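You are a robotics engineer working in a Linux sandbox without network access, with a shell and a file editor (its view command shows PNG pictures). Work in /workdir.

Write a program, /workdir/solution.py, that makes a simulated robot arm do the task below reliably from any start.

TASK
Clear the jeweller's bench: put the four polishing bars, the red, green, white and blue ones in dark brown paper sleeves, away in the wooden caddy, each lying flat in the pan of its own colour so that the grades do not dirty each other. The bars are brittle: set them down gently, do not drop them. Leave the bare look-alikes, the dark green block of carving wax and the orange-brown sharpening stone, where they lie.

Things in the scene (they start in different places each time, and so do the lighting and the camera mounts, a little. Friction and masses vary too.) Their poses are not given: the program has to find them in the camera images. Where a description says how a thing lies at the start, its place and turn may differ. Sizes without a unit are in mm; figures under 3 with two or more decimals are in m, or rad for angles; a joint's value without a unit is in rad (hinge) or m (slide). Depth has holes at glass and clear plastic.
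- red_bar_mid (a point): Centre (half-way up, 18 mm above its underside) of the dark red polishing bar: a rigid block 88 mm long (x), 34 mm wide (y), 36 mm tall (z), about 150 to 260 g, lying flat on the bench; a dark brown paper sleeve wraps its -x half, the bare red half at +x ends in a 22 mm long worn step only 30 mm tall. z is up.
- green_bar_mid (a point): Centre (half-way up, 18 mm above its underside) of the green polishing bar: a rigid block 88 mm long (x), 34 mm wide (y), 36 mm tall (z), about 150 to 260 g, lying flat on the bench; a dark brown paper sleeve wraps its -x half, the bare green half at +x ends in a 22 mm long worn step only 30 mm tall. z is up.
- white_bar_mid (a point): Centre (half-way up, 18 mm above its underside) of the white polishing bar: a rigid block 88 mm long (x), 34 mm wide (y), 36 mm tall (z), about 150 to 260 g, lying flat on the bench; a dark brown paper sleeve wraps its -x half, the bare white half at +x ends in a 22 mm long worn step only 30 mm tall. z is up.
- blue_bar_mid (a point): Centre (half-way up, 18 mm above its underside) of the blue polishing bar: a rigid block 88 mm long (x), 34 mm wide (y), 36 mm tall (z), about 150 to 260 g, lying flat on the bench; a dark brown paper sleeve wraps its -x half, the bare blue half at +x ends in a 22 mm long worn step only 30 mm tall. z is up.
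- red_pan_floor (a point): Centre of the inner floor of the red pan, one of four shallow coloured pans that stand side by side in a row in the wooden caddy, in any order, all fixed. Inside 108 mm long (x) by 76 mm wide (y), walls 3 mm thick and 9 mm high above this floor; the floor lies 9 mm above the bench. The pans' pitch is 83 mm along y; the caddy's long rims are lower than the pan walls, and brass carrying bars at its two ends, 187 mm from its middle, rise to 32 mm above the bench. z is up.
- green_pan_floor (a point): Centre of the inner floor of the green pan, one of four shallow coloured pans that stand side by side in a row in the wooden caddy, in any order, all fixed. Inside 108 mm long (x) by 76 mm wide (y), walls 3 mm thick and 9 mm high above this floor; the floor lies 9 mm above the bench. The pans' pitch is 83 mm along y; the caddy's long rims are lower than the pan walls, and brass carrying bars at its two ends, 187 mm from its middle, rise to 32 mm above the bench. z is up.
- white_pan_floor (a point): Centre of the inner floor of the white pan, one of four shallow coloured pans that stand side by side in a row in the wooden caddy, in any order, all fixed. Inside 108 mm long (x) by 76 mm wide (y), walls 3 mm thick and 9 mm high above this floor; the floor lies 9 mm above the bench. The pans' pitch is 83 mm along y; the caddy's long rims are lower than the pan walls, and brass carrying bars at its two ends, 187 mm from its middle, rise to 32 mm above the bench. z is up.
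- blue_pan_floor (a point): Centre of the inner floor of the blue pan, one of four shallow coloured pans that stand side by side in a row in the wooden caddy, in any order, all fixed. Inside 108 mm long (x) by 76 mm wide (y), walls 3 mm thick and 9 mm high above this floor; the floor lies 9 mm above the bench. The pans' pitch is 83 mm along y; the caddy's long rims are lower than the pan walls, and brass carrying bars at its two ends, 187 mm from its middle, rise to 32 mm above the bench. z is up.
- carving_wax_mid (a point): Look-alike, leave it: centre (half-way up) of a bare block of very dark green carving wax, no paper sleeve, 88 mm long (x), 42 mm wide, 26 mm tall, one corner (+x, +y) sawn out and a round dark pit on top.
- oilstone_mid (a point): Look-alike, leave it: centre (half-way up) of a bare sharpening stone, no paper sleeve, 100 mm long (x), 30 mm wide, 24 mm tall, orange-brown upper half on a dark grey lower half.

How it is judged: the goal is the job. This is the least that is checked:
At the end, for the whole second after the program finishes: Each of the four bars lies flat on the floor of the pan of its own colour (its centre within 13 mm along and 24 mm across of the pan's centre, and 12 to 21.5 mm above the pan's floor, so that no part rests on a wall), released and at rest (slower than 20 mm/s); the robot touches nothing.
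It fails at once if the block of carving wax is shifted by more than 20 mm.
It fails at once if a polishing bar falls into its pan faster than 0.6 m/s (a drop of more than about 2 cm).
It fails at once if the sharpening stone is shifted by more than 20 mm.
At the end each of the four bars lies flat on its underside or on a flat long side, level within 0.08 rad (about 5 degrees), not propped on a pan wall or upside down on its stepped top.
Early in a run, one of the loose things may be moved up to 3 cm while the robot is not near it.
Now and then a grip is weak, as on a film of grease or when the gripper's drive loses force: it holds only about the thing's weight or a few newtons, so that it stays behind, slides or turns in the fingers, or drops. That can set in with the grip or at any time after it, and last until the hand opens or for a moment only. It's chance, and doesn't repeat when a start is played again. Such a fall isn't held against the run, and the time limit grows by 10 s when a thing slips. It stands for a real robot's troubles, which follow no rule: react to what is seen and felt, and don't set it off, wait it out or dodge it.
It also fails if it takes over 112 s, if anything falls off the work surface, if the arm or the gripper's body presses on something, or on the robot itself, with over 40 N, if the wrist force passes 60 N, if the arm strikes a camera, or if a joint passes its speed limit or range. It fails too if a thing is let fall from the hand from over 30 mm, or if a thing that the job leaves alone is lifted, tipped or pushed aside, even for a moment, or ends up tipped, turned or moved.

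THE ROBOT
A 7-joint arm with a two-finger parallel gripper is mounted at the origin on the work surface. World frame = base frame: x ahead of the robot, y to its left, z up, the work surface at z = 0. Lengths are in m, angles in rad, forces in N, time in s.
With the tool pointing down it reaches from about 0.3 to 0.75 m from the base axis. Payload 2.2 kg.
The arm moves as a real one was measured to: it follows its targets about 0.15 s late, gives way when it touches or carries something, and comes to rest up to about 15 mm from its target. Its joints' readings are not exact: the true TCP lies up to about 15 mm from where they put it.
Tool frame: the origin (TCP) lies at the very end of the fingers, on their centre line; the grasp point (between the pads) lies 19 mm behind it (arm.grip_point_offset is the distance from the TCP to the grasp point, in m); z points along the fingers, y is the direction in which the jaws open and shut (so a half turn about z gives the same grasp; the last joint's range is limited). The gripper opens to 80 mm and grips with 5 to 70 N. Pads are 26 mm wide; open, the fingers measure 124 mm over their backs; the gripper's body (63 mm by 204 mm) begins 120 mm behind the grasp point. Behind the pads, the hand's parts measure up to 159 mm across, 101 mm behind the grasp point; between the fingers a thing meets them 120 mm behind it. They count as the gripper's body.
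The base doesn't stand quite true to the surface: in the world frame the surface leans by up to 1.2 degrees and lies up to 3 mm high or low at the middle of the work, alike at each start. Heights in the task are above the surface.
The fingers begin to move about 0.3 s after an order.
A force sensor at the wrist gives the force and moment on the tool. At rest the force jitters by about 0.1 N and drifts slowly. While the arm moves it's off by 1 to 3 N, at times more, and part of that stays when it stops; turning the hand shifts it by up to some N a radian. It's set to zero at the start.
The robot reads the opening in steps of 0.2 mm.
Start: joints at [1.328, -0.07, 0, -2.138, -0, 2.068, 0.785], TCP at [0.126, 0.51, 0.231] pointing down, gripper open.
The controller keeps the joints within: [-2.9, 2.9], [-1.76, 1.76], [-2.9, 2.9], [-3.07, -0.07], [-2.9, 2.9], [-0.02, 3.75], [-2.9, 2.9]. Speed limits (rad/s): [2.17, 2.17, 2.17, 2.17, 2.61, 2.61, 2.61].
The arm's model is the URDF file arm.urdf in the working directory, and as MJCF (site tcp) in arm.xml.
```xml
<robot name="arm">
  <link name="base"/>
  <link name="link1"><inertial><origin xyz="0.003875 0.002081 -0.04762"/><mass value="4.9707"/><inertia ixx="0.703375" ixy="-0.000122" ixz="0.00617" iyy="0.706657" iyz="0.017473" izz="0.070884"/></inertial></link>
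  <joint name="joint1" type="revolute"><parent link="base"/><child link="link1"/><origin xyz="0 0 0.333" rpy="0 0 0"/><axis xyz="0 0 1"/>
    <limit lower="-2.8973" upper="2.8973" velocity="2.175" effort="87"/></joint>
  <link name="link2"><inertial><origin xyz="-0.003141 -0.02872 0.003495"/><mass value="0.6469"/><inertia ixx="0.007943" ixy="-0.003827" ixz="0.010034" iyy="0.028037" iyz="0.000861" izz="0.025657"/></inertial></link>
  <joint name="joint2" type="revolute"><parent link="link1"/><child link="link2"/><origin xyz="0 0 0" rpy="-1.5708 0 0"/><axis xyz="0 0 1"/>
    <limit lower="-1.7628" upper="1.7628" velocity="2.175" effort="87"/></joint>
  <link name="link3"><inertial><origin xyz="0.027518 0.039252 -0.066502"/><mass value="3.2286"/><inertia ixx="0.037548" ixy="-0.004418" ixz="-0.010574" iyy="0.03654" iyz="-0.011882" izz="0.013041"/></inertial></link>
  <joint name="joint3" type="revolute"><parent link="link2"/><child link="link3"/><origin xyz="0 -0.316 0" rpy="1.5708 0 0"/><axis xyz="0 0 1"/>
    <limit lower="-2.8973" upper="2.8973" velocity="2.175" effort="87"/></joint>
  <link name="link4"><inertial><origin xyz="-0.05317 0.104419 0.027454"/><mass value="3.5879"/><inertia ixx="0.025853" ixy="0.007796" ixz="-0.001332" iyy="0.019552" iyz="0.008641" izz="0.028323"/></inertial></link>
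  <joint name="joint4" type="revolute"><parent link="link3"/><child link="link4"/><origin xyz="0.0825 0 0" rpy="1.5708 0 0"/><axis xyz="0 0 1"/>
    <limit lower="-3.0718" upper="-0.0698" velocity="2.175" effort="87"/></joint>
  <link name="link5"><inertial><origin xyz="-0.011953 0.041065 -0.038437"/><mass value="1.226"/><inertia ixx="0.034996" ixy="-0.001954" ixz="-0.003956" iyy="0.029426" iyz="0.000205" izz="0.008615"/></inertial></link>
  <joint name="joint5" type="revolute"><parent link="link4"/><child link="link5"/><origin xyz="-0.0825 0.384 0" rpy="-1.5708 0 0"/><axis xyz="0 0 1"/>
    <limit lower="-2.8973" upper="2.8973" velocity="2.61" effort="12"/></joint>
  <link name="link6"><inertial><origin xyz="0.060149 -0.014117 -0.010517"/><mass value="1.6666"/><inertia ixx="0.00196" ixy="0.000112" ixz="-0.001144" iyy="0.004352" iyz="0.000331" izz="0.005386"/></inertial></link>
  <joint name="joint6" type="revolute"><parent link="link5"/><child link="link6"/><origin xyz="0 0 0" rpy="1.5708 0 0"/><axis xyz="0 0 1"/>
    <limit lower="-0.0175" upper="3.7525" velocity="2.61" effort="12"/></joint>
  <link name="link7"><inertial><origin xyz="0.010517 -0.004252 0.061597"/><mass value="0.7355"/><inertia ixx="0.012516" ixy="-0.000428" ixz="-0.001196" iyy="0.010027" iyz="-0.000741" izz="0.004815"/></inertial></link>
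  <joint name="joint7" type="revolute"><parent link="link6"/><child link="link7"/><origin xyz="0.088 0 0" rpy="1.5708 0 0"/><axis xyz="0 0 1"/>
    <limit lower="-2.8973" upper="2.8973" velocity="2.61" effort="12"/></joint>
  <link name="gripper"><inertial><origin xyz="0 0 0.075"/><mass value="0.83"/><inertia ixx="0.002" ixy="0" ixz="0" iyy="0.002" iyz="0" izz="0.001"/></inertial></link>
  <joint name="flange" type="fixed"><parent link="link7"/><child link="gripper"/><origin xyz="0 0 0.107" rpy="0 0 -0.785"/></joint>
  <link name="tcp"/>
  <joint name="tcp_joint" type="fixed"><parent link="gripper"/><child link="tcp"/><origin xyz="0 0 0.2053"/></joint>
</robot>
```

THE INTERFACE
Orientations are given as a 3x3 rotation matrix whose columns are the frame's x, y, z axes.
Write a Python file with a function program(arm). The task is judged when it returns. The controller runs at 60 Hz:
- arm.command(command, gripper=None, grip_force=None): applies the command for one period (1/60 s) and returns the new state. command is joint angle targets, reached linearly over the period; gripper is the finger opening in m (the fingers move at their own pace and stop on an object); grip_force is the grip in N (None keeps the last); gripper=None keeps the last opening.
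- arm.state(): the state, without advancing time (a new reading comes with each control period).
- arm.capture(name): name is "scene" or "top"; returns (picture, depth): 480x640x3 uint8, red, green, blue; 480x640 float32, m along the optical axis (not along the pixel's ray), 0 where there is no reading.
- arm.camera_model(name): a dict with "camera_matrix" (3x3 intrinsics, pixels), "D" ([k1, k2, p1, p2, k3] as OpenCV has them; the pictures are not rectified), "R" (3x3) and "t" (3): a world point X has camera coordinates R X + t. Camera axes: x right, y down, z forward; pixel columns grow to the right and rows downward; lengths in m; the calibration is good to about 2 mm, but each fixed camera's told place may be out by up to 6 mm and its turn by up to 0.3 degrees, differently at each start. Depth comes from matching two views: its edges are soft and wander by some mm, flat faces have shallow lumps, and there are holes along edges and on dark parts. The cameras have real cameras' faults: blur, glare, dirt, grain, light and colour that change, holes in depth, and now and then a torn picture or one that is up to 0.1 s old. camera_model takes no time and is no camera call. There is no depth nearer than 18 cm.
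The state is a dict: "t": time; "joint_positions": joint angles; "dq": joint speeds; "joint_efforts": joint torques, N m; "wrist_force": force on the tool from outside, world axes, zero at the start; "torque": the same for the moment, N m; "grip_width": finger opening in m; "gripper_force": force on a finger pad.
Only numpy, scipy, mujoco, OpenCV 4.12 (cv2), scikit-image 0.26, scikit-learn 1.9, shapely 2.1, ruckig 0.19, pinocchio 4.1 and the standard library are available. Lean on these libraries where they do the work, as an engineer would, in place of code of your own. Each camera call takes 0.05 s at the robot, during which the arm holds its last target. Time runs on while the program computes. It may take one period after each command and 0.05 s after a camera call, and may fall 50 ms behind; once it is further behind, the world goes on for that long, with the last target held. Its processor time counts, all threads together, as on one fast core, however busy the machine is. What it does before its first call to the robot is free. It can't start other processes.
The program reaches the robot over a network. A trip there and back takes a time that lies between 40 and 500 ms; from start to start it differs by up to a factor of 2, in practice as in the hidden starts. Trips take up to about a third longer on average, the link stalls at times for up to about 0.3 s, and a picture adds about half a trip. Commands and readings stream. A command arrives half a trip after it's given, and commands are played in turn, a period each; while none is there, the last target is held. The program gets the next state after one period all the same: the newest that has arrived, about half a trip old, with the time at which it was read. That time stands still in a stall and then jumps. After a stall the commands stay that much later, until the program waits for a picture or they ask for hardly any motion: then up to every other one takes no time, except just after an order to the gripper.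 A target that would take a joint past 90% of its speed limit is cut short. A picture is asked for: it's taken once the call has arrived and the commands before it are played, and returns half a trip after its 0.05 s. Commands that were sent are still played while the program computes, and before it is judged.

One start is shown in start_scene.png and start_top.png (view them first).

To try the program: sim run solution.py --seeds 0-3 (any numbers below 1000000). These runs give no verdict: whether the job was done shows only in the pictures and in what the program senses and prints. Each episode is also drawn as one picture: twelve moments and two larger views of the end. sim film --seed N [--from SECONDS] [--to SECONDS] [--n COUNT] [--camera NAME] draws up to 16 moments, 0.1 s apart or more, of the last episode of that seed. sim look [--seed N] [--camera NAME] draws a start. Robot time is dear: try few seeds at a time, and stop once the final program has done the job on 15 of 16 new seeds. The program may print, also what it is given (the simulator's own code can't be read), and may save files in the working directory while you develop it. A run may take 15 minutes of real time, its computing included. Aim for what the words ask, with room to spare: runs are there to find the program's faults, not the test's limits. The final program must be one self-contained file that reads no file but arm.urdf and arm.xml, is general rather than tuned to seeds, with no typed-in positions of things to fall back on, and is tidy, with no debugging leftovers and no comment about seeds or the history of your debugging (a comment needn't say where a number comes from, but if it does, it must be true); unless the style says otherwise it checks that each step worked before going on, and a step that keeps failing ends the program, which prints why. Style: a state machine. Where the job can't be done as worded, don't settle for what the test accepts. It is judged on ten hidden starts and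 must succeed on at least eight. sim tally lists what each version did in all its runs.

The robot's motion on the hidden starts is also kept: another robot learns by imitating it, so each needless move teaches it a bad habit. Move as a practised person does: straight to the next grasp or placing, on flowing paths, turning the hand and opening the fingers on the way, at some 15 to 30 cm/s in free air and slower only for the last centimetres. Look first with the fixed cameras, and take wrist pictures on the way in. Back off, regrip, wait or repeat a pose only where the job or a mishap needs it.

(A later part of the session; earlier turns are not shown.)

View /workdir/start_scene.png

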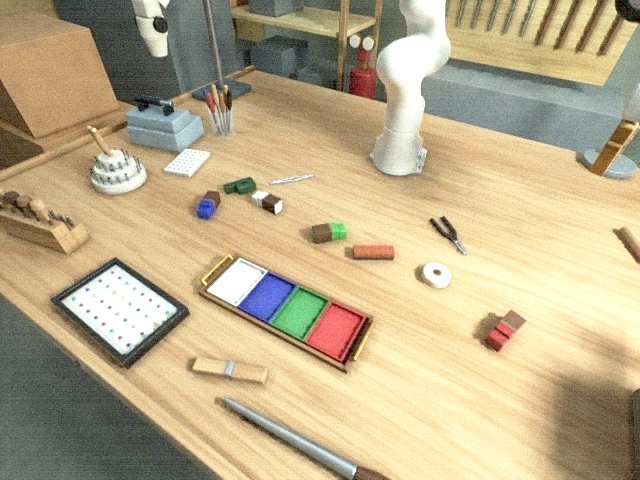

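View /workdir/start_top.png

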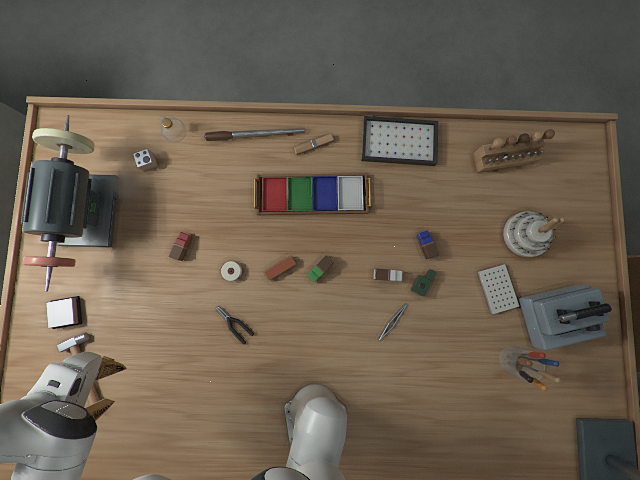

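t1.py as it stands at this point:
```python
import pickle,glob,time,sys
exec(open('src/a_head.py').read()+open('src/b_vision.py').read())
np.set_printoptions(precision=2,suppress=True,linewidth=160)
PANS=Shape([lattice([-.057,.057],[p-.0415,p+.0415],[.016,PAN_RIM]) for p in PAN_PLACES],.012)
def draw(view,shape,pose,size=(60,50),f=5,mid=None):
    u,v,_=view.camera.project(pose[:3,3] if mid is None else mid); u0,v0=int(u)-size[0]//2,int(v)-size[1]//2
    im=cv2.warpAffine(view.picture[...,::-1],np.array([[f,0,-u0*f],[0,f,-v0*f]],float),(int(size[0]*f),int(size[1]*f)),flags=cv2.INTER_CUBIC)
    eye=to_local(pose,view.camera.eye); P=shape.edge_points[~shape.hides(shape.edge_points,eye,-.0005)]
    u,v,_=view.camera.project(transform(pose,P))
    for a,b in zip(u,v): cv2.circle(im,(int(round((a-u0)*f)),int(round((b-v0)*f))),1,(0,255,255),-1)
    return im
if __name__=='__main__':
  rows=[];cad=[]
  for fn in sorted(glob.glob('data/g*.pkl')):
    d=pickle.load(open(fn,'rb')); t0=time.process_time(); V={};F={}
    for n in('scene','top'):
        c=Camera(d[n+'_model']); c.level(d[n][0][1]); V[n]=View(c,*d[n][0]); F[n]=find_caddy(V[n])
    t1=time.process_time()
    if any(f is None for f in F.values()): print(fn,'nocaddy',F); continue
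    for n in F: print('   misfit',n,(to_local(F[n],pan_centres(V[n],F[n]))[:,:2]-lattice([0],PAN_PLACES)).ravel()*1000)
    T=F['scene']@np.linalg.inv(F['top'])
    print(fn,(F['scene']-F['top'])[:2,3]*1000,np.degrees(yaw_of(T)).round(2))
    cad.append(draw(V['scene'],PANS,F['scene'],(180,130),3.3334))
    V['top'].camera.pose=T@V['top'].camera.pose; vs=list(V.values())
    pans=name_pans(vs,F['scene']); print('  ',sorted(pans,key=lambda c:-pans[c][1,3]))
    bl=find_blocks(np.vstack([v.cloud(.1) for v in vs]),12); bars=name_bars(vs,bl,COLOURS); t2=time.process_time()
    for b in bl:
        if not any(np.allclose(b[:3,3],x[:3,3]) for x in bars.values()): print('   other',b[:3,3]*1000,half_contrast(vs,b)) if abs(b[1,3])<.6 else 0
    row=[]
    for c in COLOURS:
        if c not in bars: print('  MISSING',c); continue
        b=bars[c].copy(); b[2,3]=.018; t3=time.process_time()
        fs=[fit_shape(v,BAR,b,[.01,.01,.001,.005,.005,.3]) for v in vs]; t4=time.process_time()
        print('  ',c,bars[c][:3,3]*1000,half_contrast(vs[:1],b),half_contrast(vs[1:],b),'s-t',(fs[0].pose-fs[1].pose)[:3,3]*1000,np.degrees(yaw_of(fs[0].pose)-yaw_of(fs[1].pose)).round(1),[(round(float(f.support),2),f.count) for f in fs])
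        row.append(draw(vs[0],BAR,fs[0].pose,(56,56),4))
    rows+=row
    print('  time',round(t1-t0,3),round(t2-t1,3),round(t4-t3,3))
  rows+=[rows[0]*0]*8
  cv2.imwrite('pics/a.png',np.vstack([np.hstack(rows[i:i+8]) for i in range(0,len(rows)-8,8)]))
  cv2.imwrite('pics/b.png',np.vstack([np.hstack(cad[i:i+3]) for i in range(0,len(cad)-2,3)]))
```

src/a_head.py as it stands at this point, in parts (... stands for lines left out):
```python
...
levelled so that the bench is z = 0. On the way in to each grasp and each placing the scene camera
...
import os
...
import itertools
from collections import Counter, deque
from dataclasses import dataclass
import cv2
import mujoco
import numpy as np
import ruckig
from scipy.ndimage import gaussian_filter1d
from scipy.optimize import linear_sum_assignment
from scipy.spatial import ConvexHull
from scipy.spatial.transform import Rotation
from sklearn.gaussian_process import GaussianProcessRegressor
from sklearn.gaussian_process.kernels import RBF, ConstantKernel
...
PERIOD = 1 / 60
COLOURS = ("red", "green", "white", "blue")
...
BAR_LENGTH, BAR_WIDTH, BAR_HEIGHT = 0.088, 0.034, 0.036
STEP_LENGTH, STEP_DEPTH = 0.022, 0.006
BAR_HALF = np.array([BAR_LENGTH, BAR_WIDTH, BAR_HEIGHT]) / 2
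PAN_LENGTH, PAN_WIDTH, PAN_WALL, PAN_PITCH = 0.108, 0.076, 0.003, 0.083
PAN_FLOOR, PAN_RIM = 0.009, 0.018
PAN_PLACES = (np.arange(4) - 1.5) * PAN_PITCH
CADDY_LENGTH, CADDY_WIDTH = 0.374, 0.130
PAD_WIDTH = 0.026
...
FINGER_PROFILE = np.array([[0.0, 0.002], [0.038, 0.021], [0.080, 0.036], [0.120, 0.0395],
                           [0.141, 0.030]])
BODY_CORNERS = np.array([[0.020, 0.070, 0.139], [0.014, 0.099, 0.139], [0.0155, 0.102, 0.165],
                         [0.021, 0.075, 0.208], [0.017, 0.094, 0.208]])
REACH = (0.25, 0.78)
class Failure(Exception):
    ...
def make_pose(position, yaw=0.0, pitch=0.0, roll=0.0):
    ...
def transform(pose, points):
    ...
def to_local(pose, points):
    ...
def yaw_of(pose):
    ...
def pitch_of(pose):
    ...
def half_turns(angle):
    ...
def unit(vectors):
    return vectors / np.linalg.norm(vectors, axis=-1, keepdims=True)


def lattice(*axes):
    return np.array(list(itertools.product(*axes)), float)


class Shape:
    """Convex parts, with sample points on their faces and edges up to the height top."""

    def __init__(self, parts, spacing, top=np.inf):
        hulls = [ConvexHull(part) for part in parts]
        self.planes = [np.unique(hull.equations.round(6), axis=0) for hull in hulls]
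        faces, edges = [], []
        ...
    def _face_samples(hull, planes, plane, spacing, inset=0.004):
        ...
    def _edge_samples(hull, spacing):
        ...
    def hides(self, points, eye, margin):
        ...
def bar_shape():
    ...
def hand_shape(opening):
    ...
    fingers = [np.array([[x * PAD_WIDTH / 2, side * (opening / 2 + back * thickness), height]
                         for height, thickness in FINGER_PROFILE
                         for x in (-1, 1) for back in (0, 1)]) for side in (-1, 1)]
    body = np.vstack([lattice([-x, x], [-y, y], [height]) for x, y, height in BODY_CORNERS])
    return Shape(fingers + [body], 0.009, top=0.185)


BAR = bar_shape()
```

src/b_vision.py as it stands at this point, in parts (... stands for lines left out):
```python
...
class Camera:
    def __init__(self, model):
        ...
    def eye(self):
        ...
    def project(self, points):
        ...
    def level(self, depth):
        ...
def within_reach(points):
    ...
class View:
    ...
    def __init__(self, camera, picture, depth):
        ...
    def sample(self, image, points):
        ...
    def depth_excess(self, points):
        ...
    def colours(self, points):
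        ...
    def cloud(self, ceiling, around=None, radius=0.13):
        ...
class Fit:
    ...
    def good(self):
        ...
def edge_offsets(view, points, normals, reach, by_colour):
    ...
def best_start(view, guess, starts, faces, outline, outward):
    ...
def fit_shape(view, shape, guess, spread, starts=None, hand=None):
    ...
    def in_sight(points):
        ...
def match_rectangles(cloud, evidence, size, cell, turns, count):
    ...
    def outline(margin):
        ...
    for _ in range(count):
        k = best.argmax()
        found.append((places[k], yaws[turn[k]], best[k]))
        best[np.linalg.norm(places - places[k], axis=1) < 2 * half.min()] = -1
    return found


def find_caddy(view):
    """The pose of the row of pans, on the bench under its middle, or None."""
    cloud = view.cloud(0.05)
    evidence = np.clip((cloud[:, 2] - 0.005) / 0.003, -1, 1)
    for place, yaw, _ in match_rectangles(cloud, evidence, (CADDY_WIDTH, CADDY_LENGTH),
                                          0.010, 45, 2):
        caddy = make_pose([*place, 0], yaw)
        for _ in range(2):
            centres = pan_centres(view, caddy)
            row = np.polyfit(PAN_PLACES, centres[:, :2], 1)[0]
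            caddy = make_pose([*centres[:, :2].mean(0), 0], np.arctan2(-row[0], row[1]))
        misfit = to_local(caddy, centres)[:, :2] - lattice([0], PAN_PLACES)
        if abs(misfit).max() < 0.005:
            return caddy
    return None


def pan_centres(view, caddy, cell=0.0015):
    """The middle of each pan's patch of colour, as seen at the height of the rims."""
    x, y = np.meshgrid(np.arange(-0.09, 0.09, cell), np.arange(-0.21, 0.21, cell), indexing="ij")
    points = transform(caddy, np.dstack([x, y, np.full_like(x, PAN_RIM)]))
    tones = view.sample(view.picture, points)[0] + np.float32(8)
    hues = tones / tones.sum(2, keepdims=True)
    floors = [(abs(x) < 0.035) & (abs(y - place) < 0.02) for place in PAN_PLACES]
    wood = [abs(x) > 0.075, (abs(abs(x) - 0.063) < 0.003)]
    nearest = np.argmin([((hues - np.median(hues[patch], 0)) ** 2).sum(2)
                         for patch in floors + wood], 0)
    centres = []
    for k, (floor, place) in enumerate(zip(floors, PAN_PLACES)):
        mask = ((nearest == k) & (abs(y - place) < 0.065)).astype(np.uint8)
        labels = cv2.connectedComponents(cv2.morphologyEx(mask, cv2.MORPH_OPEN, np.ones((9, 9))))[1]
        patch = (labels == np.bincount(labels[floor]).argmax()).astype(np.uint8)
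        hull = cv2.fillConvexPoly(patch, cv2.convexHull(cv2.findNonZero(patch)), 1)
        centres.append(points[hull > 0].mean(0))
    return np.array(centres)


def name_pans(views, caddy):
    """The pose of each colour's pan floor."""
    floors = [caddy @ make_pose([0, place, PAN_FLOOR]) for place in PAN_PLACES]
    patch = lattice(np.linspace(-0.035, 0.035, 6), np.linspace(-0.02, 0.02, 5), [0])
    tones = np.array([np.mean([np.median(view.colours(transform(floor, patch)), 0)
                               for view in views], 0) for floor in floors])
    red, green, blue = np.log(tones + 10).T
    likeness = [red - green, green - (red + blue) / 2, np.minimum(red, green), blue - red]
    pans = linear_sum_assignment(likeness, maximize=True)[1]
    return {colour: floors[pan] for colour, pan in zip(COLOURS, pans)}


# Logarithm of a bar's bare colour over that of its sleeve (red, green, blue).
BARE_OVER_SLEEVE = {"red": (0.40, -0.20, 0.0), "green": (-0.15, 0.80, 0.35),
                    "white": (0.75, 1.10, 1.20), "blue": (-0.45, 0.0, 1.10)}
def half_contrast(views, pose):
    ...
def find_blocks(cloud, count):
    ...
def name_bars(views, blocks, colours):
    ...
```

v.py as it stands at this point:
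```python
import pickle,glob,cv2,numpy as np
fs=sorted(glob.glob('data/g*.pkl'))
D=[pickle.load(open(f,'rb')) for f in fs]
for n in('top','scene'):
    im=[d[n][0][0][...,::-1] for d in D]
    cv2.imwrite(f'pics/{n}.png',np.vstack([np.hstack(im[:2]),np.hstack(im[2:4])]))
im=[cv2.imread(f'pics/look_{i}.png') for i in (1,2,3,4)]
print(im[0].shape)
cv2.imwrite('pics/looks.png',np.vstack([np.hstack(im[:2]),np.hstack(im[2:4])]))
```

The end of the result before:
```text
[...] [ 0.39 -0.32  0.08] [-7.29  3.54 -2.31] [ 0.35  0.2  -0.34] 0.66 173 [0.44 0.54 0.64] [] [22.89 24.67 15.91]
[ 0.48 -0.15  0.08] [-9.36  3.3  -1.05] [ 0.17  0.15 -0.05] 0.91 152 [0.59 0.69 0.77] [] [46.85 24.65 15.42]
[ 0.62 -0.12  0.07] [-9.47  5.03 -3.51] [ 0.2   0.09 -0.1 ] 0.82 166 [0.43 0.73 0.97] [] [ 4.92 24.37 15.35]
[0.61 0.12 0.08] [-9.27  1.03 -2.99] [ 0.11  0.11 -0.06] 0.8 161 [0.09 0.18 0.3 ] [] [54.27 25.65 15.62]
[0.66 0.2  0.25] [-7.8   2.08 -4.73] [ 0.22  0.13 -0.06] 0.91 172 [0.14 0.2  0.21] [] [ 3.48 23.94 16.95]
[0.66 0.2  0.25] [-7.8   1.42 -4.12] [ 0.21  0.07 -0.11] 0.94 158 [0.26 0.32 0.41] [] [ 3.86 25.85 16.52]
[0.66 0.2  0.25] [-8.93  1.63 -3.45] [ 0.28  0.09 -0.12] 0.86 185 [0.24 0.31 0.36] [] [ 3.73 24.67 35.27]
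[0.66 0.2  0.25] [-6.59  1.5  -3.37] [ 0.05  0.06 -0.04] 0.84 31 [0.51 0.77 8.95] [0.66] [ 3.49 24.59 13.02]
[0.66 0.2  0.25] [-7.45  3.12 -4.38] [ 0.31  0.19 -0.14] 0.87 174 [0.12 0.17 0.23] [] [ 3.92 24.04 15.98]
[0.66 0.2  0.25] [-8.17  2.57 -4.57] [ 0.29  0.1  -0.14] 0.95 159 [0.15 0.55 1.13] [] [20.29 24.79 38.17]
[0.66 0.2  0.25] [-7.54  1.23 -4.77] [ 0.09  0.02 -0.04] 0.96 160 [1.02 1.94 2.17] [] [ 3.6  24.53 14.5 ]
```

```bash
cd /workdir; python - <<'E'
a=open('src/a_head.py').read()
a=a.replace("BAR = bar_shape()\n","BAR = bar_shape()\nHANDS = [hand_shape(opening) for opening in np.arange(41) * 0.002]\n")
open('src/a_head.py','w').write(a)
b=open('src/b_vision.py').read()
i=b.index("def find_caddy");j=b.index("def name_pans")
b=b[:i]+'''def find_caddy(view):
    """The pose of the row of pans, on the bench under its middle, or None."""
    cloud = view.cloud(0.05)
    evidence = np.clip((cloud[:, 2] - 0.005) / 0.003, -1, 1)
    for place, yaw, score in match_rectangles(cloud, evidence, (CADDY_WIDTH, CADDY_LENGTH),
                                              0.010, 45, 1):
        if score > 0.5:
            return fit_caddy([view], make_pose([*place, 0], yaw))[0]
    return None


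def fit_caddy(views, guess):
    """The caddy's pose from its pans' centres, and their mean misfit."""
    centres, doubt = map(np.concatenate, zip(*(pan_centres(view, guess) for view in views)))
    places = np.tile(lattice([0], PAN_PLACES, [0]), (len(views), 1))
    caddy = planar_match(places, centres, doubt ** -2)
    misfit = np.linalg.norm((transform(caddy, places) - centres)[:, :2], axis=1)
    return caddy, np.average(misfit, weights=doubt ** -2)


def pan_centres(view, caddy, cell=0.0015):
    """The middle of each pan's patch of colour, at the height of the rims, and the doubt in it."""
    x, y = np.meshgrid(np.arange(-0.09, 0.09, cell), np.arange(-0.21, 0.21, cell), indexing="ij")
    points = transform(caddy, np.dstack([x, y, np.full_like(x, PAN_RIM)]))
    tones = view.sample(view.picture, points)[0] + np.float32(8)
    red, green, blue = cv2.split(tones)
    hues = (red + 1j * blue) / (red + green + blue)
    floors = [(abs(x) < 0.035) & (abs(y - place) < 0.02) for place in PAN_PLACES]
    wood = [abs(x) > 0.075, abs(abs(x) - 0.063) < 0.003]
    typical = [np.median(hues[patch].real) + 1j * np.median(hues[patch].imag)
               for patch in floors + wood]
    nearest = np.argmin([abs((hues - hue) * (1 + 0j) + 0.27 * 1j * np.conj(hues - hue))
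                         for hue in typical], 0)
    centres, doubt = [], []
    for k, (floor, place) in enumerate(zip(floors, PAN_PLACES)):
        mask = (((nearest == k) & (abs(y - place) < 0.065)) | floor).astype(np.uint8)
        labels = cv2.connectedComponents(cv2.morphologyEx(mask, cv2.MORPH_OPEN, np.ones((9, 9))))[1]
        patch = (labels == labels[floor][0]).astype(np.uint8)
        hull = cv2.fillConvexPoly(patch, cv2.convexHull(cv2.findNonZero(patch)), 1) > 0
        area = hull.sum() * cell ** 2 / (PAN_PITCH * (PAN_LENGTH + 2 * PAN_WALL))
        centres.append(points[hull].mean(0))
        doubt.append(np.hypot(0.0015, 0.04 * (area - 1)))
    return np.array(centres), np.array(doubt)


'''+b[j:]
b=b.replace('''    red, green, blue = cv2.split(tones)
    hues = (red + 1j * blue) / (red + green + blue)
''','''    hues = np.moveaxis(tones, 2, 0) / sum(cv2.split(tones))
''').replace('''    typical = [np.median(hues[patch].real) + 1j * np.median(hues[patch].imag)
               for patch in floors + wood]
    nearest = np.argmin([abs((hues - hue) * (1 + 0j) + 0.27 * 1j * np.conj(hues - hue))
                         for hue in typical], 0)
''','''    nearest = np.argmin([sum((plane - np.median(plane[patch])) ** 2 for plane in hues)
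                         for patch in floors + wood], 0)
''')
open('src/b_vision.py','w').write(b)
a=open('src/a_head.py').read()
a=a.replace("class Shape:",'''def planar_match(source, target, weights=None):
    """The shift and turn on the bench that best takes the source points to the target points."""
    a, b = (points[:, 0] + 1j * points[:, 1] for points in (source, target))
    a_mid, b_mid = np.average(a, weights=weights), np.average(b, weights=weights)
    yaw = np.angle(np.average((b - b_mid) * np.conj(a - a_mid), weights=weights))
    shift = b_mid - a_mid * np.exp(1j * yaw)
    return make_pose([shift.real, shift.imag, 0], yaw)


class Shape:''')
open('src/a_head.py','w').write(a)
E
cat > src/c_motion.py <<'E'
# ------------------------------------------------------------------------------------ motion

# The arm behaves as springs and dampers at its joints and at its flange, with dry friction.
JOINT_STIFFNESS = np.array([40.0, 30, 50, 25, 35, 25, 10])
JOINT_DAMPING = np.array([4.0, 6, 5, 5, 3, 2, 1])
FLANGE_STIFFNESS = np.array([750.0, 750, 750, 15, 15, 15])
FLANGE_DAMPING = np.array([37.0, 37, 37, 2, 2, 2])
JOINT_FRICTION = np.array([0.85, 1.4, 1.0, 0.65, 0.6, 0.78, 0.33])
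TOOL_LENGTH = 0.2053
HAND_SAG_LOAD = 1.6
BAR_WEIGHT = 2.0
WRIST_RANGE = 2.7
TOOL_TO_HAND = np.diag([1.0, -1, -1])


class Mover:
    """Jerk-limited motion of a few coordinates, whose goal may change at any time."""

    def __init__(self, position):
        count = len(position)
        self.generator = ruckig.Ruckig(count, PERIOD)
        self.now, self.next = ruckig.InputParameter(count), ruckig.OutputParameter(count)
        self.now.synchronization = ruckig.Synchronization.Phase
        self.now.current_position = list(position)
        self.go(position, np.ones(count), np.ones(count))

    @property
    def position(self):
        return np.array(self.now.current_position)

    def go(self, goal, speed, acceleration):
        self.now.control_interface = ruckig.ControlInterface.Position
        self.now.target_position = list(goal)
        self.now.max_velocity, self.now.max_acceleration = list(speed), list(acceleration)
        self.now.max_jerk = list(6 * np.asarray(acceleration))
        self.time_left = np.inf

    def stop(self):
        self.now.control_interface = ruckig.ControlInterface.Velocity
        self.now.max_jerk = list(20 * np.array(self.now.max_acceleration))
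        self.time_left = np.inf

    def step(self):
        if self.time_left > 0:
            self.generator.update(self.now, self.next)
            self.next.pass_to_input(self.now)
            self.time_left = max(self.next.trajectory.duration - self.next.time, 0)


class Robot:
    """Streams joint targets that make the hand follow two movers: across the bench, and up.

    The hand's frame lies at the fingertips with z towards the wrist, as the joint readings put it.
    """

    def __init__(self, arm, model):
        self.arm, self.model, self.data = arm, model, mujoco.MjData(model)
        self.state = arm.state()
        self.joints = np.array(self.state["joint_positions"])
        self.speeds, self.friction, self.trim = np.zeros(7), np.zeros(7), np.zeros(6)
        pose = self.hand()
        self.sweep = Mover([pose[0, 3], pose[1, 3], yaw_of(pose), pitch_of(pose)])
        self.lift = Mover([pose[2, 3]])
        self.recent = deque([pose], maxlen=14)
        self.forces = deque([self.state["wrist_force"][2]], maxlen=5)
        self.opening, self.grip_force = self.width, None
        self.load, self.felt_load, self.touching = 0.0, 0.0, False

    @property
    def width(self):
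        return self.state["grip_width"]

    @property
    def push(self):
        """Upward force on the hand, lightly smoothed."""
        return np.mean(self.forces)

    @property
    def height(self):
        return self.lift.position[0]

    @property
    def time_left(self):
        return max(self.sweep.time_left, self.lift.time_left)

    def hand(self, joints=None):
        self.data.qpos[:] = self.state["joint_positions"] if joints is None else joints
        mujoco.mj_kinematics(self.model, self.data)
        pose = np.eye(4)
        pose[:3, :3] = self.data.site("tcp").xmat.reshape(3, 3) @ TOOL_TO_HAND
        pose[:3, 3] = self.data.site("tcp").xpos
        return pose

    def _jacobian(self, point):
        """At a point of the hand, for the joints last given to hand()."""
        jacobian = np.zeros((6, 7))
        mujoco.mj_comPos(self.model, self.data)
        mujoco.mj_jac(self.model, self.data, jacobian[:3], jacobian[3:], point,
                      self.model.body("gripper").id)
        return jacobian

    @staticmethod
    def _error(goal, pose):
        turn = cv2.Rodrigues(goal[:3, :3] @ pose[:3, :3].T)[0].ravel()
        return np.r_[goal[:3, 3] - pose[:3, 3], turn]

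    def wrist_allows(self, position, yaw):
        return abs(np.pi / 4 + np.arctan2(position[1], position[0]) - yaw) < WRIST_RANGE

    def sweep_to(self, position, yaw, pitch, speed=0.27):
        way = position[:2] - self.sweep.position[:2]
        share = max(abs(way).max() / (np.linalg.norm(way) + 1e-9), 0.7)
        self.sweep.go([*position[:2], yaw, pitch], [speed * share] * 2 + [1.4, 0.8],
                      [0.75 * share] * 2 + [4.0, 2.5])

    def lift_to(self, height, speed=0.2, acceleration=0.8):
        self.lift.go([height], [speed], [acceleration])

    def stop(self):
        self.sweep.stop()
        self.lift.stop()
        self.run_until(lambda: self.time_left == 0)

    def run_until(self, done, timeout=10.0):
        for _ in range(round(timeout / PERIOD)):
            if done():
                return True
            self.tick()
        return done()

    def capture(self, name):
        shot = self.arm.capture(name)
        self.state = self.arm.state()
        self.recent.extend([self.recent[-1]] * 7)
        return shot

    def tick(self):
        self.sweep.step()
        self.lift.step()
        x, y, yaw, pitch = self.sweep.position
        goal = make_pose([x, y, self.height], yaw, pitch)
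        self.recent.append(goal)
        joints = self.joints
        for _ in range(2):
            pose = self.hand(joints)
            task = np.vstack([self._jacobian(pose[:3, 3]), np.eye(7)[2]])
            joints = joints + np.linalg.solve(task, np.r_[self._error(goal, pose), -joints[2]])
        target = joints + self._feedforward(joints) + np.linalg.solve(task, np.r_[self.trim, 0])
        low, high = self.model.jnt_range.T
        before = self.state["t"]
        self.state = self.arm.command(target.clip(low + 0.04, high - 0.04), self.opening,
                                      self.grip_force)
        if self.state["t"] > before:
            self.forces.append(self.state["wrist_force"][2])
            if not self.touching:
                self._update_trim()

    def _feedforward(self, joints):
        """The lead in the targets that pays for friction, damping, inertia and the load."""
        speeds = (joints - self.joints) / PERIOD
        accelerations = ((speeds - self.speeds) / PERIOD).clip(-6, 6)
        self.joints, self.speeds = joints, speeds
        slip = np.minimum(abs(speeds) * PERIOD / 0.003, 0.25)
        self.friction += slip * (np.sign(speeds) - self.friction)
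        self.felt_load += 0.15 * (HAND_SAG_LOAD + self.load - self.felt_load)
        flange = self._jacobian(transform(self.hand(joints), np.array([0, 0, TOOL_LENGTH])))
        inertial = np.zeros(7)
        mujoco.mj_crb(self.model, self.data)
        mujoco.mj_mulM(self.model, self.data, inertial, accelerations)
        damping = np.diag(JOINT_DAMPING) + flange.T * FLANGE_DAMPING @ flange
        stiffness = np.diag(JOINT_STIFFNESS) + flange.T * FLANGE_STIFFNESS @ flange
        torque = (JOINT_FRICTION * self.friction + 0.8 * (damping @ speeds + inertial)
                  + flange[2] * self.felt_load)
        return np.linalg.solve(stiffness, torque)

    def _update_trim(self):
        """Integrate the distance to the recent path, which does not depend on the link's delay."""
        pose = self.hand()
        goals = np.array(self.recent)[:max(len(self.recent) - 4, 1)]
        distance = (np.linalg.norm(goals[:, :3, 3] - pose[:3, 3], axis=1)
                    + 0.05 * np.linalg.norm(goals[:, :3, 0] - pose[:3, 0], axis=1))
        limit = np.array([0.010, 0.010, 0.008, 0, 0, 0.03])
        error = self._error(goals[distance.argmin()], pose).clip(-limit / 2, limit / 2)
        self.trim = (self.trim + 3.0 * PERIOD * error).clip(-limit, limit)


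class HandEye:
    """Where the camera sees the hand less where the joint readings put it, across the bench."""

    def __init__(self):
        self.places, self.offsets = [], []
        self.field = GaussianProcessRegressor(
            ConstantKernel(0.012 ** 2) * RBF(0.8) + ConstantKernel(0.002 ** 2) * RBF(0.08),
            alpha=0.0012 ** 2, optimizer=None)

    def add(self, place, offset):
        self.places.append(place[:2])
        self.offsets.append(offset)
        self.field.fit(self.places, self.offsets)

    def offset(self, place):
        return self.field.predict([place[:2]])[0] if self.places else np.zeros(3)


E
cat > src/d_job.py <<'E'
# --------------------------------------------------------------------------------------- job

TIP_HEIGHT = 0.011          # fingertips above a gripped bar's underside
LOOK_GAP = 0.024            # fingertips above a bar for the picture on the way in
TRAVEL_GAP = 0.024          # lowest point of hand or load above the tallest bar
RIM_GAP = 0.018             # carried bar above the pan's rim for the picture on the way in
GRIP_FORCE = 40.0
RELEASE_OPENING = 0.056
MAX_TRIES = 5

HAND_STARTS = np.array([make_pose(shift) for shift in lattice(*[np.arange(-4, 5) * 0.006] * 3)
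                        if np.linalg.norm(shift) < 0.028])
SLIP_STARTS = np.array([make_pose([x, 0, z], pitch=pitch) for x, z, pitch in lattice(
    np.arange(-3, 4) * 0.006, np.arange(-4, 2) * 0.005, np.arange(-6, 7) * 0.12)])
HAND_SPREAD = [0.015] * 3 + [0.005] * 3
FLAT_SPREAD = [0.01, 0.01, 0.002, 0.01, 0.01, 0.3]
FREE_SPREAD = [0.01, 0.01, 0.01, 0.1, 0.15, 0.3]
HELD_SPREAD = [0.01, 0.004, 0.01, 0.02, 0.15, 0.03]


class Dropped(Exception):
    """The fingers have closed on nothing."""


@dataclass
class Grasp:
    pose: np.ndarray    # of the hand
    opening: float
    room: float         # least gap between the open fingers and anything else


def plan_grasp(bar, obstacles):
    """The grasp near the bar's middle that leaves the open fingers the most room."""
    pitch = pitch_of(bar)
    frame = make_pose(bar[:3, 3], yaw_of(bar), np.clip(pitch, -0.5, 0.5) * (abs(pitch) > 0.06))
    points = to_local(frame, obstacles)
    points = points[(abs(points[:, :2]) < [0.045, 0.08]).all(1)]
    x, y, z = np.vstack([points[::1 + len(points) // 400], np.ones((4, 3))]).T
    options = lattice([0, -0.006, 0.006, -0.012, 0.012], [0, -0.002, 0.002, -0.004, 0.004],
                      [0.062, 0.056, 0.051, 0.047, 0.043], [0, 0.005])
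    along, aside, opening, rise = options.T[:, :, None]
    tip = TIP_HEIGHT + rise - BAR_HALF[2]
    thickness = np.interp(z - tip + 0.004, *FINGER_PROFILE.T)
    gaps = np.maximum(abs(y - aside) - opening / 2 - thickness, abs(x - along) - PAD_WIDTH / 2)
    outer = np.partition(np.maximum(gaps, 3 * (tip - z)), 2, axis=1)[:, 2:3]
    room = np.minimum(outer - 0.002, (opening - BAR_WIDTH) / 2 - abs(aside))
    best = (room - 0.2 * abs(along) - 0.1 * abs(aside) - 0.4 * rise).argmax()
    shift = [along[best, 0] - 0.001, aside[best, 0], tip[best, 0]]
    return Grasp(frame @ make_pose(shift), opening[best, 0], room[best, 0])


def extent(bar):
    """How far a bar in this pose reaches from its middle along each axis."""
    return abs(bar[:3, :3]) @ BAR_HALF


def top_of(bar):
    return bar[2, 3] + extent(bar)[2]


class Job:
    """The state machine: each state is a method that returns the next state."""

    def __init__(self, arm, model):
        self.robot = Robot(arm, model)
        self.cameras = {name: Camera(arm.camera_model(name)) for name in ("scene", "top")}
        self.hand_eye = HandEye()
        self.bars, self.pans, self.clutter = {}, {}, np.zeros((0, 3))
        self.colour = None          # the bar being worked on
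        self.grasp = None
        self.held = None            # that bar's pose in the hand
        self.setbacks = Counter()

    def run(self):
        state = self.survey
        while state is not None:
            try:
                state = state()
            except Dropped:
                state = self.retry("the bar slipped out of the fingers", self.search)

    def say(self, text):
        print(f"{self.robot.state['t']:5.1f} s  {text}")

    def retry(self, reason, state):
        reason = f"{self.colour}: {reason}" if self.colour else reason
        self.setbacks[reason] += 1
        if self.setbacks[reason] >= MAX_TRIES:
            raise Failure(f"{reason} ({MAX_TRIES} times)")
        self.say(reason)
        return state

    # Seeing.

    def look(self, name="scene"):
        return View(self.cameras[name], *self.robot.capture(name))

    def hand(self):
        """The hand's shape and its pose as the scene camera would see it."""
        pose = self.robot.hand()
        pose[:3, 3] += self.hand_eye.offset(pose[:3, 3])
        return HANDS[min(round(self.robot.width / 0.002), len(HANDS) - 1)], pose

    def measure_hand(self, view):
        shape, guess = self.hand()
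        fit = fit_shape(view, shape, guess, HAND_SPREAD, HAND_STARTS)
        surprise = np.linalg.norm(fit.pose[:3, 3] - guess[:3, 3])
        if not fit.good or surprise > (0.018 if self.hand_eye.places else 0.035):
            return False
        told = self.robot.hand()[:3, 3]
        self.hand_eye.add(told, fit.pose[:3, 3] - told)
        return True

    def fit_bar(self, view, guess, hand=None):
        on_bench = guess[2, 3] < BAR_HALF[2] + 0.003 and abs(guess[2, 2]) > 0.995
        if on_bench:
            guess = make_pose([*guess[:2, 3], BAR_HALF[2]], yaw_of(guess))
        return fit_shape(view, BAR, guess, FLAT_SPREAD if on_bench else FREE_SPREAD, hand=hand)

    def spot_bars(self, views, cloud, colours, hand=None, count=12):
        """Find bars afresh and note their poses; returns the colours found."""
        found = []
        for colour, guess in name_bars(views, find_blocks(cloud, count), colours).items():
            fits = (self.fit_bar(view, guess, hand) for view in views)
            fit = next((fit for fit in fits if fit.good), None)
            if fit is not None:
                self.bars[colour] = fit.pose
                found.append(colour)
        return found

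    def without_bars(self, cloud):
        cloud = cloud[cloud[:, 2] > 0.010]
        for bar in self.bars.values():
            cloud = cloud[(abs(to_local(bar, cloud)) > BAR_HALF + 0.007).any(1)]
        return cloud

    def plan(self, colour, fresh=()):
        others = [transform(bar, BAR.edge_points) for c, bar in self.bars.items() if c != colour]
        return plan_grasp(self.bars[colour], np.vstack([self.clutter, *others, *fresh]))

    def is_home(self, colour):
        bar = np.linalg.inv(self.pans[colour]) @ self.bars[colour]
        overhang = abs(bar[:2, 3]) + extent(bar)[:2] - [PAN_LENGTH / 2, PAN_WIDTH / 2]
        return overhang.max() < 0.004 and bar[2, 3] < 0.0213 and abs(bar[2, :3]).max() > 0.9975

    # Moving.

    def wait(self, done, timeout=10.0):
        """Keep moving until done() holds, and watch over a bar in the hand meanwhile."""
        def finished():
            if self.held is not None and self.robot.width < BAR_WIDTH - 0.006:
                raise Dropped
            return done()
        return self.robot.run_until(finished, timeout)

    def sweep_to(self, pose):
        """Start the hand across to a pose seen by the camera; returns that pose's height."""
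        position = pose[:3, 3] - self.hand_eye.offset(pose[:3, 3])
        present = self.robot.sweep.position[2]
        yaw = present + (yaw_of(pose) - present + np.pi) % (2 * np.pi) - np.pi
        self.robot.sweep_to(position, yaw, pitch_of(pose))
        return position[2]

    def glide_to(self, pose, hanging=0.0):
        """Up, across and down to a pose in one flowing path, with a load hanging below the tips."""
        robot = self.robot
        tallest = max([top_of(bar) for colour, bar in self.bars.items()
                       if self.held is None or colour != self.colour] + [BAR_HEIGHT])
        here = self.hand_eye.offset(robot.sweep.position)[2]
        there = self.hand_eye.offset(pose[:3, 3])[2]
        travel = max(tallest + hanging + TRAVEL_GAP - min(here, there), pose[2, 3] - there)
        if robot.height < travel:
            robot.lift_to(travel)
            self.wait(lambda: robot.height > travel - TRAVEL_GAP - 0.004)
        height = self.sweep_to(pose)
        if robot.height > travel + 0.05:
            self.wait(lambda: robot.sweep.time_left < 0.45 + (robot.height - height) / 0.2)
        else:
            self.wait(lambda: robot.sweep.time_left < 0.45)
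        robot.lift_to(height)
        self.wait(lambda: robot.time_left == 0)

    def rise(self, height):
        self.robot.lift_to(height - self.hand_eye.offset(self.robot.sweep.position)[2])
        self.wait(lambda: self.robot.time_left == 0)

    def facing(self, pose, then=None):
        """The pose or its half turn: whichever needs less turning and suits the wrist's range."""
        present = self.robot.sweep.position[2]
        options = []
        for half_turn in (0, np.pi):
            turned = pose @ make_pose(0, half_turn)
            yaw = present + (yaw_of(turned) - present + np.pi) % (2 * np.pi) - np.pi
            cost = abs(yaw - present) + 100 * (not self.robot.wrist_allows(pose[:3, 3], yaw))
            if then is not None:
                onward = yaw + half_turns(yaw_of(then) - yaw)
                cost += (not self.robot.wrist_allows(then[:3, 3], onward)) * np.pi / 2
            options.append((cost, half_turn, turned))
        return min(options)[2]

    def placing(self, gap):
        """The hand's pose that holds the bar level over its pan, gap above the floor."""
        pan, hand = self.pans[self.colour], self.hand()[1]
        grip = make_pose(self.held[:3, 3], yaw_of(self.held), pitch_of(self.held))
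        options = []
        for half_turn in (0, np.pi):
            pose = pan @ make_pose([0, 0, BAR_HALF[2] + gap], half_turn) @ np.linalg.inv(grip)
            present = self.robot.sweep.position[2]
            turn = (yaw_of(pose) - present + np.pi) % (2 * np.pi) - np.pi
            cost = abs(turn) + 100 * (not self.robot.wrist_allows(pose[:3, 3], present + turn))
            options.append((cost, half_turn, pose))
        return min(options)[2]

    # States.

    def survey(self):
        """Level and align the cameras, and find the pans, the bars and everything else."""
        views = []
        for name, camera in self.cameras.items():
            picture, depth = self.robot.capture(name)
            camera.level(depth)
            views.append(View(camera, picture, depth))
        scene, top = views
        caddy, caddy_from_top = find_caddy(scene), find_caddy(top)
        if caddy is None or caddy_from_top is None:
            return self.retry("the caddy was not found", self.survey)
        top.camera.pose = make_pose(caddy[:3, 3] - caddy_from_top[:3, 3]) @ top.camera.pose
        found = self.spot_bars(views, np.vstack([view.cloud(0.06) for view in views]), COLOURS)
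        if len(found) < len(COLOURS):
            missing = ", ".join(colour for colour in COLOURS if colour not in found)
            return self.retry(f"not found: the {missing} bar", self.survey)
        from_top = [self.fit_bar(top, bar) for bar in self.bars.values()]
        top.camera.pose = planar_match(np.array([fit.pose[:3, 3] for fit in from_top]),
                                       np.array([bar[:3, 3] for bar in self.bars.values()]),
                                       [fit.support + 0.01 for fit in from_top]) @ top.camera.pose
        caddy, misfit = fit_caddy(views, caddy)
        if misfit > 0.005:
            return self.retry("the pans were not seen clearly", self.survey)
        self.pans = name_pans(views, caddy)
        self.clutter = self.without_bars(top.cloud(0.06))
        return self.choose

    def choose(self):
        """Take next the bar that begins the shortest round, unless another has much more room."""
        todo = [colour for colour in COLOURS if not self.is_home(colour)]
        if not todo:
            return self.inspect
        grasps = {colour: self.plan(colour) for colour in todo}

        def cost(order):
            stops = [self.robot.sweep.position[:2]]
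            for colour in order:
                stops += [self.bars[colour][:2, 3], self.pans[colour][:2, 3]]
            taken = any(np.linalg.norm(self.bars[other][:2, 3] - stops[2]) < PAN_PITCH
                        for other in order[1:])
            return (np.linalg.norm(np.diff(stops, axis=0), axis=1).sum() + 10 * taken
                    + (grasps[order[0]].room < 0.003))

        self.colour = min(itertools.permutations(todo), key=cost)[0]
        self.grasp = grasps[self.colour]
        return self.approach

    def approach(self):
        """Bring the open fingers over the bar."""
        pose = self.facing(self.grasp.pose, self.pans[self.colour])
        pose[2, 3] = top_of(self.bars[self.colour]) + LOOK_GAP
        if not self.hand_eye.places:
            pose[2, 3] += 0.012
        self.robot.opening = self.grasp.opening
        self.glide_to(pose)
        return self.align

    def align(self):
        """Measure the fingers and the bar, which may have been moved, in one picture."""
        view = self.look()
        if not self.measure_hand(view):
            return self.retry("the fingers were not seen clearly", self.align)
        hand, bar = self.hand(), self.bars[self.colour]
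        cloud = view.cloud(hand[1][2, 3] - 0.012, around=bar[:3, 3])
        fit = self.fit_bar(view, bar, hand)
        if fit.good and np.linalg.norm(fit.pose[:3, 3] - bar[:3, 3]) < 0.004:
            self.bars[self.colour] = fit.pose
        elif not self.spot_bars([view], cloud, [self.colour], hand, count=4):
            return self.retry("the bar is not where it was", self.search)
        self.grasp = self.plan(self.colour, [self.without_bars(cloud)])
        return self.grip

    def grip(self):
        """Go down around the bar and close the fingers on it."""
        robot = self.robot
        robot.opening = self.grasp.opening
        height = self.sweep_to(self.facing(self.grasp.pose))
        self.wait(lambda: robot.sweep.time_left < 0.35
                  and abs(robot.width - robot.opening) < 0.003, 2.0)
        calm = robot.push

        def blocked():
            return robot.push > calm + 7

        robot.lift_to(height, 0.15, 0.6)
        self.wait(lambda: robot.lift.time_left < 0.25 or blocked())
        if not blocked():
            robot.opening, robot.grip_force = 0.0, GRIP_FORCE
            self.wait(lambda: robot.time_left == 0 or blocked())
        if blocked():
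            robot.opening = self.grasp.opening
            return self.retry("the fingers met something on the way down", self.search)
        self.wait(lambda: robot.width < BAR_WIDTH + 0.012, 1.0)
        robot.touching = True
        self.wait(lambda: robot.state["gripper_force"] > 0.6 * GRIP_FORCE, 0.8)
        robot.touching = False
        if abs(robot.width - BAR_WIDTH) > 0.006:
            return self.retry("the fingers did not close on the bar", self.search)
        held = np.linalg.inv(self.hand()[1]) @ self.bars[self.colour]
        self.held = make_pose(held[:3, 3] * [1, 0, 1], np.pi * (held[0, 0] < 0), pitch_of(held))
        robot.load = BAR_WEIGHT
        return self.carry

    def carry(self):
        """Take the bar to just above its pan."""
        self.glide_to(self.placing(PAN_RIM - PAN_FLOOR + RIM_GAP), -self.held[2, 3] + BAR_HALF[2])
        return self.aim

    def aim(self):
        """Measure how the bar really sits in the fingers, over the pan."""
        view = self.look()
        self.measure_hand(view)
        hand = self.hand()
        fit = fit_shape(view, BAR, hand[1] @ self.held, HELD_SPREAD, SLIP_STARTS, hand)
        if not fit.good:
            self.wait(lambda: False, 0.1)
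            return self.retry("the bar was not seen clearly in the fingers", self.aim)
        self.held = np.linalg.inv(hand[1]) @ fit.pose
        return self.lower

    def lower(self):
        """Set the bar down until the pan's floor takes its weight."""
        robot = self.robot
        floor = self.sweep_to(self.placing(0))
        self.wait(lambda: robot.sweep.time_left < 0.35)
        calm = robot.push

        def landed():
            return robot.push > calm + 3.5

        robot.lift_to(floor - 0.012, 0.08, 0.5)
        self.wait(lambda: robot.height < floor + 0.010 or landed())
        robot.lift_to(floor - 0.016, 0.03, 0.5)
        self.wait(lambda: robot.height < floor or landed())
        robot.touching = True
        self.wait(lambda: robot.lift.time_left == 0 or landed())
        touched = self.wait(landed, 0.5)
        early = robot.hand()[2, 3] - floor
        if not touched or early > 0.006:
            robot.touching = False
            self.rise(self.placing(PAN_RIM - PAN_FLOOR + RIM_GAP)[2, 3])
            return self.retry("the bar did not come down on the pan's floor", self.aim)
        robot.lift_to(robot.hand()[2, 3] - 0.001, 0.03, 0.5)
        return self.release

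    def release(self):
        """Let go, and see how the bar lies while the fingers start to open."""
        robot = self.robot
        held, self.held = self.held, None
        robot.opening, robot.load = RELEASE_OPENING, 0.0
        self.wait(lambda: False, 0.1)
        view = self.look()
        self.measure_hand(view)
        hand = self.hand()
        fit = fit_shape(view, BAR, hand[1] @ held, FREE_SPREAD, hand=hand)
        self.bars[self.colour] = fit.pose if fit.good else hand[1] @ held
        if not self.wait(lambda: robot.width > BAR_WIDTH + 0.008, 2.0):
            raise Failure(f"{self.colour}: the fingers do not open")
        robot.touching = False
        self.report(self.colour)
        return self.choose

    def search(self):
        """After a mishap: open, rise clear and find the bars again."""
        robot = self.robot
        self.held, robot.load, robot.touching = None, 0.0, False
        robot.stop()
        robot.opening = max(robot.width, RELEASE_OPENING)
        if robot.width > BAR_WIDTH - 0.006:
            self.wait(lambda: robot.width > robot.opening - 0.004, 1.5)
        self.rise(0.13)
        views = [self.look(name) for name in self.cameras]
        found = self.spot_bars(views, np.vstack([view.cloud(0.1) for view in views]), COLOURS,
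                               self.hand())
        if self.colour in found:
            return self.choose
        return self.retry("the bar is out of sight", self.step_aside)

    def step_aside(self):
        """Swing the arm towards the other side of the bench, out of the cameras' way."""
        x, y, yaw, _ = self.robot.sweep.position
        swing = -0.5 if y > 0 else 0.5
        self.robot.sweep_to(transform(make_pose(0, swing), np.array([x, y, 0])), yaw + swing, 0)
        self.wait(lambda: self.robot.time_left == 0)
        return self.search

    def inspect(self):
        """Lift the hand clear and confirm that each bar lies in its pan."""
        self.rise(0.11)
        view, hand = self.look(), self.hand()
        for colour in COLOURS:
            self.colour = colour
            fit = self.fit_bar(view, self.bars[colour], hand)
            if fit.good:
                self.bars[colour] = fit.pose
            elif fit.count > 20:
                return self.retry("the bar is not where it was put", self.search)
            if not self.is_home(colour):
                return self.retry("the bar does not lie flat in its pan", self.choose)
        for colour in COLOURS:
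            self.report(colour)
        self.say("done: all four bars lie in their pans")
        return None

    def report(self, colour):
        bar = np.linalg.inv(self.pans[colour]) @ self.bars[colour]
        along, across, up = bar[:3, 3] * 1000
        self.say(f"{colour} bar: {along:+.1f} mm along, {across:+.1f} across, {up:.1f} above its "
                 f"pan's centre, tilted {np.degrees(np.arccos(min(abs(bar[2, :3]).max(), 1))):.1f} deg")


def program(arm):
    job = Job(arm, mujoco.MjModel.from_xml_path("arm.xml"))
    try:
        job.run()
    except Failure as failure:
        job.robot.stop()
        job.say(f"stopped: {failure}")
E
cat > src/z_dev.py <<'E'


import pickle, time
_LOG=dict(ticks=[],caps=[],states=[],fits=[])
class _Proxy:
    def __init__(s,arm): s.a=arm; s.job=None
    def state(s): return s.a.state()
    def camera_model(s,n): m=s.a.camera_model(n); _LOG[n]=m; return m
    def capture(s,n):
        r=s.a.capture(n); _LOG['caps'].append((n,r,s.a.state(),len(_LOG['ticks']),s.job.cameras[n].pose.copy())); return r
    def command(s,q,g=None,f=None):
        r=s.a.command(q,g,f); R=s.job.robot; _LOG['ticks'].append((np.array(q),g,r,R.recent[-1],R.trim.copy(),R.joints)); return r
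_fit=fit_shape
def fit_shape(view,shape,guess,spread,starts=None,hand=None):
    r=_fit(view,shape,guess,spread,starts,hand)
    if starts is None: _LOG['fits'].append((len(_LOG['caps'])-1,view.camera.pose.copy(),'bar' if shape is BAR else HANDS.index(shape),guess,r.pose,r.support,r.count))
    return r
def _wrap(name):
    f=getattr(Job,name)
    def g(self):
        t=time.process_time(); e=[name,len(_LOG['ticks']),self.robot.state['t'],self.colour,self.grasp and (self.grasp.opening,self.grasp.room),self.held]; _LOG['states'].append(e)
        return f(self)
    setattr(Job,name,g)
for _n in 'survey choose approach align grip carry aim lower release search step_aside inspect'.split(): _wrap(_n)
def program(arm):
    p=_Proxy(arm); job=p.job=Job(p,mujoco.MjModel.from_xml_path("arm.xml"))
    try: job.run()
    except Failure as e: job.robot.stop(); job.say(f"stopped: {e}")
    finally:
        _LOG.update(pans=job.pans,bars=job.bars,he=(job.hand_eye.places,job.hand_eye.offsets),clutter=job.clutter)
        job.look('top'); n=f"data/r{int(time.time()*1000)%100000000}.pkl"; pickle.dump(_LOG,open(n,'wb')); print(n)
E
cat > build.sh <<'E'
cat src/a_head.py src/b_vision.py src/c_motion.py src/d_job.py > solution.py; cat solution.py src/z_dev.py > dev.py
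E
sh build.sh
cat > t3.py <<'E'
from solution import *
import pickle,glob,time
np.set_printoptions(precision=2,suppress=True,linewidth=160)
class Fake:
    def __init__(s,d): s.d=d; s.q=np.array([1.328,-.07,0,-2.138,0,2.068,.785]); s.t=0
    def state(s): return dict(t=s.t,joint_positions=s.q,wrist_force=np.zeros(3),grip_width=.08,gripper_force=0)
    def camera_model(s,n): return s.d[n+'_model']
    def capture(s,n): return s.d[n][0]
    def command(s,q,g,f): s.t+=1/60; s.q=s.job.robot.joints; s.c.append(q); return s.state()
M=mujoco.MjModel.from_xml_path('arm.xml')
for fn in sorted(glob.glob('data/g*.pkl')):
    a=Fake(pickle.load(open(fn,'rb'))); a.c=[]; t0=time.process_time(); j=a.job=Job(a,M); s=j.survey(); t1=time.process_time(); j.choose(); t2=time.process_time(); j.approach(); t3=time.process_time()
    print(s.__name__,j.colour,[(round(float(g.opening)*1000),round(float(g.room)*1000,1)) for g in map(j.plan,COLOURS)],np.array([t1-t0,t2-t1,(t3-t2)/a.t/60])*1000,round(a.t,2),abs(np.diff(a.c,axis=0)).max(0)*60)
E
python t3.py
```

```text
choose blue [(62, 12.6), (62, 14.0), (62, 5.7), (62, 14.0)] [589.54  12.72   1.7 ] 1.82 [0.57 0.44 0.09 0.36 0.04 0.5  1.6 ]
choose red [(62, 14.0), (62, 14.0), (62, 14.0), (62, 14.0)] [760.56  11.61   2.12] 2.2 [0.46 0.73 0.09 0.65 0.04 0.71 0.17]
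choose white [(43, -0.8), (62, 14.0), (62, 8.2), (62, 14.0)] [1605.77    7.61    1.14] 1.9 [0.5  0.57 0.09 0.36 0.04 0.48 0.99]
choose red [(62, 14.0), (62, 14.0), (62, 10.4), (62, 10.0)] [1030.84    8.34    1.04] 1.87 [0.61 0.44 0.09 0.46 0.04 0.55 1.42]
choose white [(62, 4.1), (62, 7.4), (62, 3.0), (62, 7.1)] [1940.55    8.44    0.85] 1.95 [0.43 0.76 0.09 0.7  0.02 0.69 0.33]
choose blue [(62, 14.0), (62, 14.0), (62, 14.0), (62, 14.0)] [1726.88   10.55    1.83] 1.9 [0.5  0.57 0.09 0.36 0.04 0.47 0.85]
choose white [(62, 9.3), (62, 13.4), (62, 14.0), (43, 0.5)] [1008.86    7.9     1.34] 1.88 [0.54 0.57 0.09 0.28 0.03 0.47 0.26]
choose white [(62, 13.8), (62, 4.4), (62, 14.0), (62, 14.0)] [967.68   8.08   1.26] 1.6 [0.57 0.37 0.09 0.49 0.04 0.53 1.96]
choose white [(62, 14.0), (62, 14.0), (62, 14.0), (62, 14.0)] [1987.57    8.41    1.7 ] 1.83 [0.42 0.75 0.09 0.66 0.05 0.69 0.43]
choose green [(62, 12.0), (62, 8.0), (43, 0.5), (43, 0.5)] [938.73  12.65   1.21] 2.57 [0.69 0.75 0.09 0.52 0.03 0.62 0.24]
choose blue [(62, 14.0), (62, 10.8), (62, 10.0), (62, 13.1)] [1048.      9.97    1.5 ] 1.82 [0.43 0.72 0.09 0.59 0.04 0.67 1.08]
  0.0 s  not found: the red bar
Traceback (most recent call last):
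  File "/workdir/t3.py", line 12, in <module>
    a=Fake(pickle.load(open(fn,'rb'))); a.c=[]; t0=time.process_time(); j=a.job=Job(a,M); s=j.survey(); t1=time.process_time(); j.choose(); t2=time.process_time(); j.approach(); t3=time.process_time()
                                                                                                                                ~~~~~~~~^^
  File "/workdir/solution.py", line 954, in choose
    todo = [colour for colour in COLOURS if not self.is_home(colour)]
                                                ~~~~~~~~~~~~^^^^^^^^
  File "/workdir/solution.py", line 851, in is_home
    bar = np.linalg.inv(self.pans[colour]) @ self.bars[colour]
                        ~~~~~~~~~^^^^^^^^
KeyError: 'red'
```

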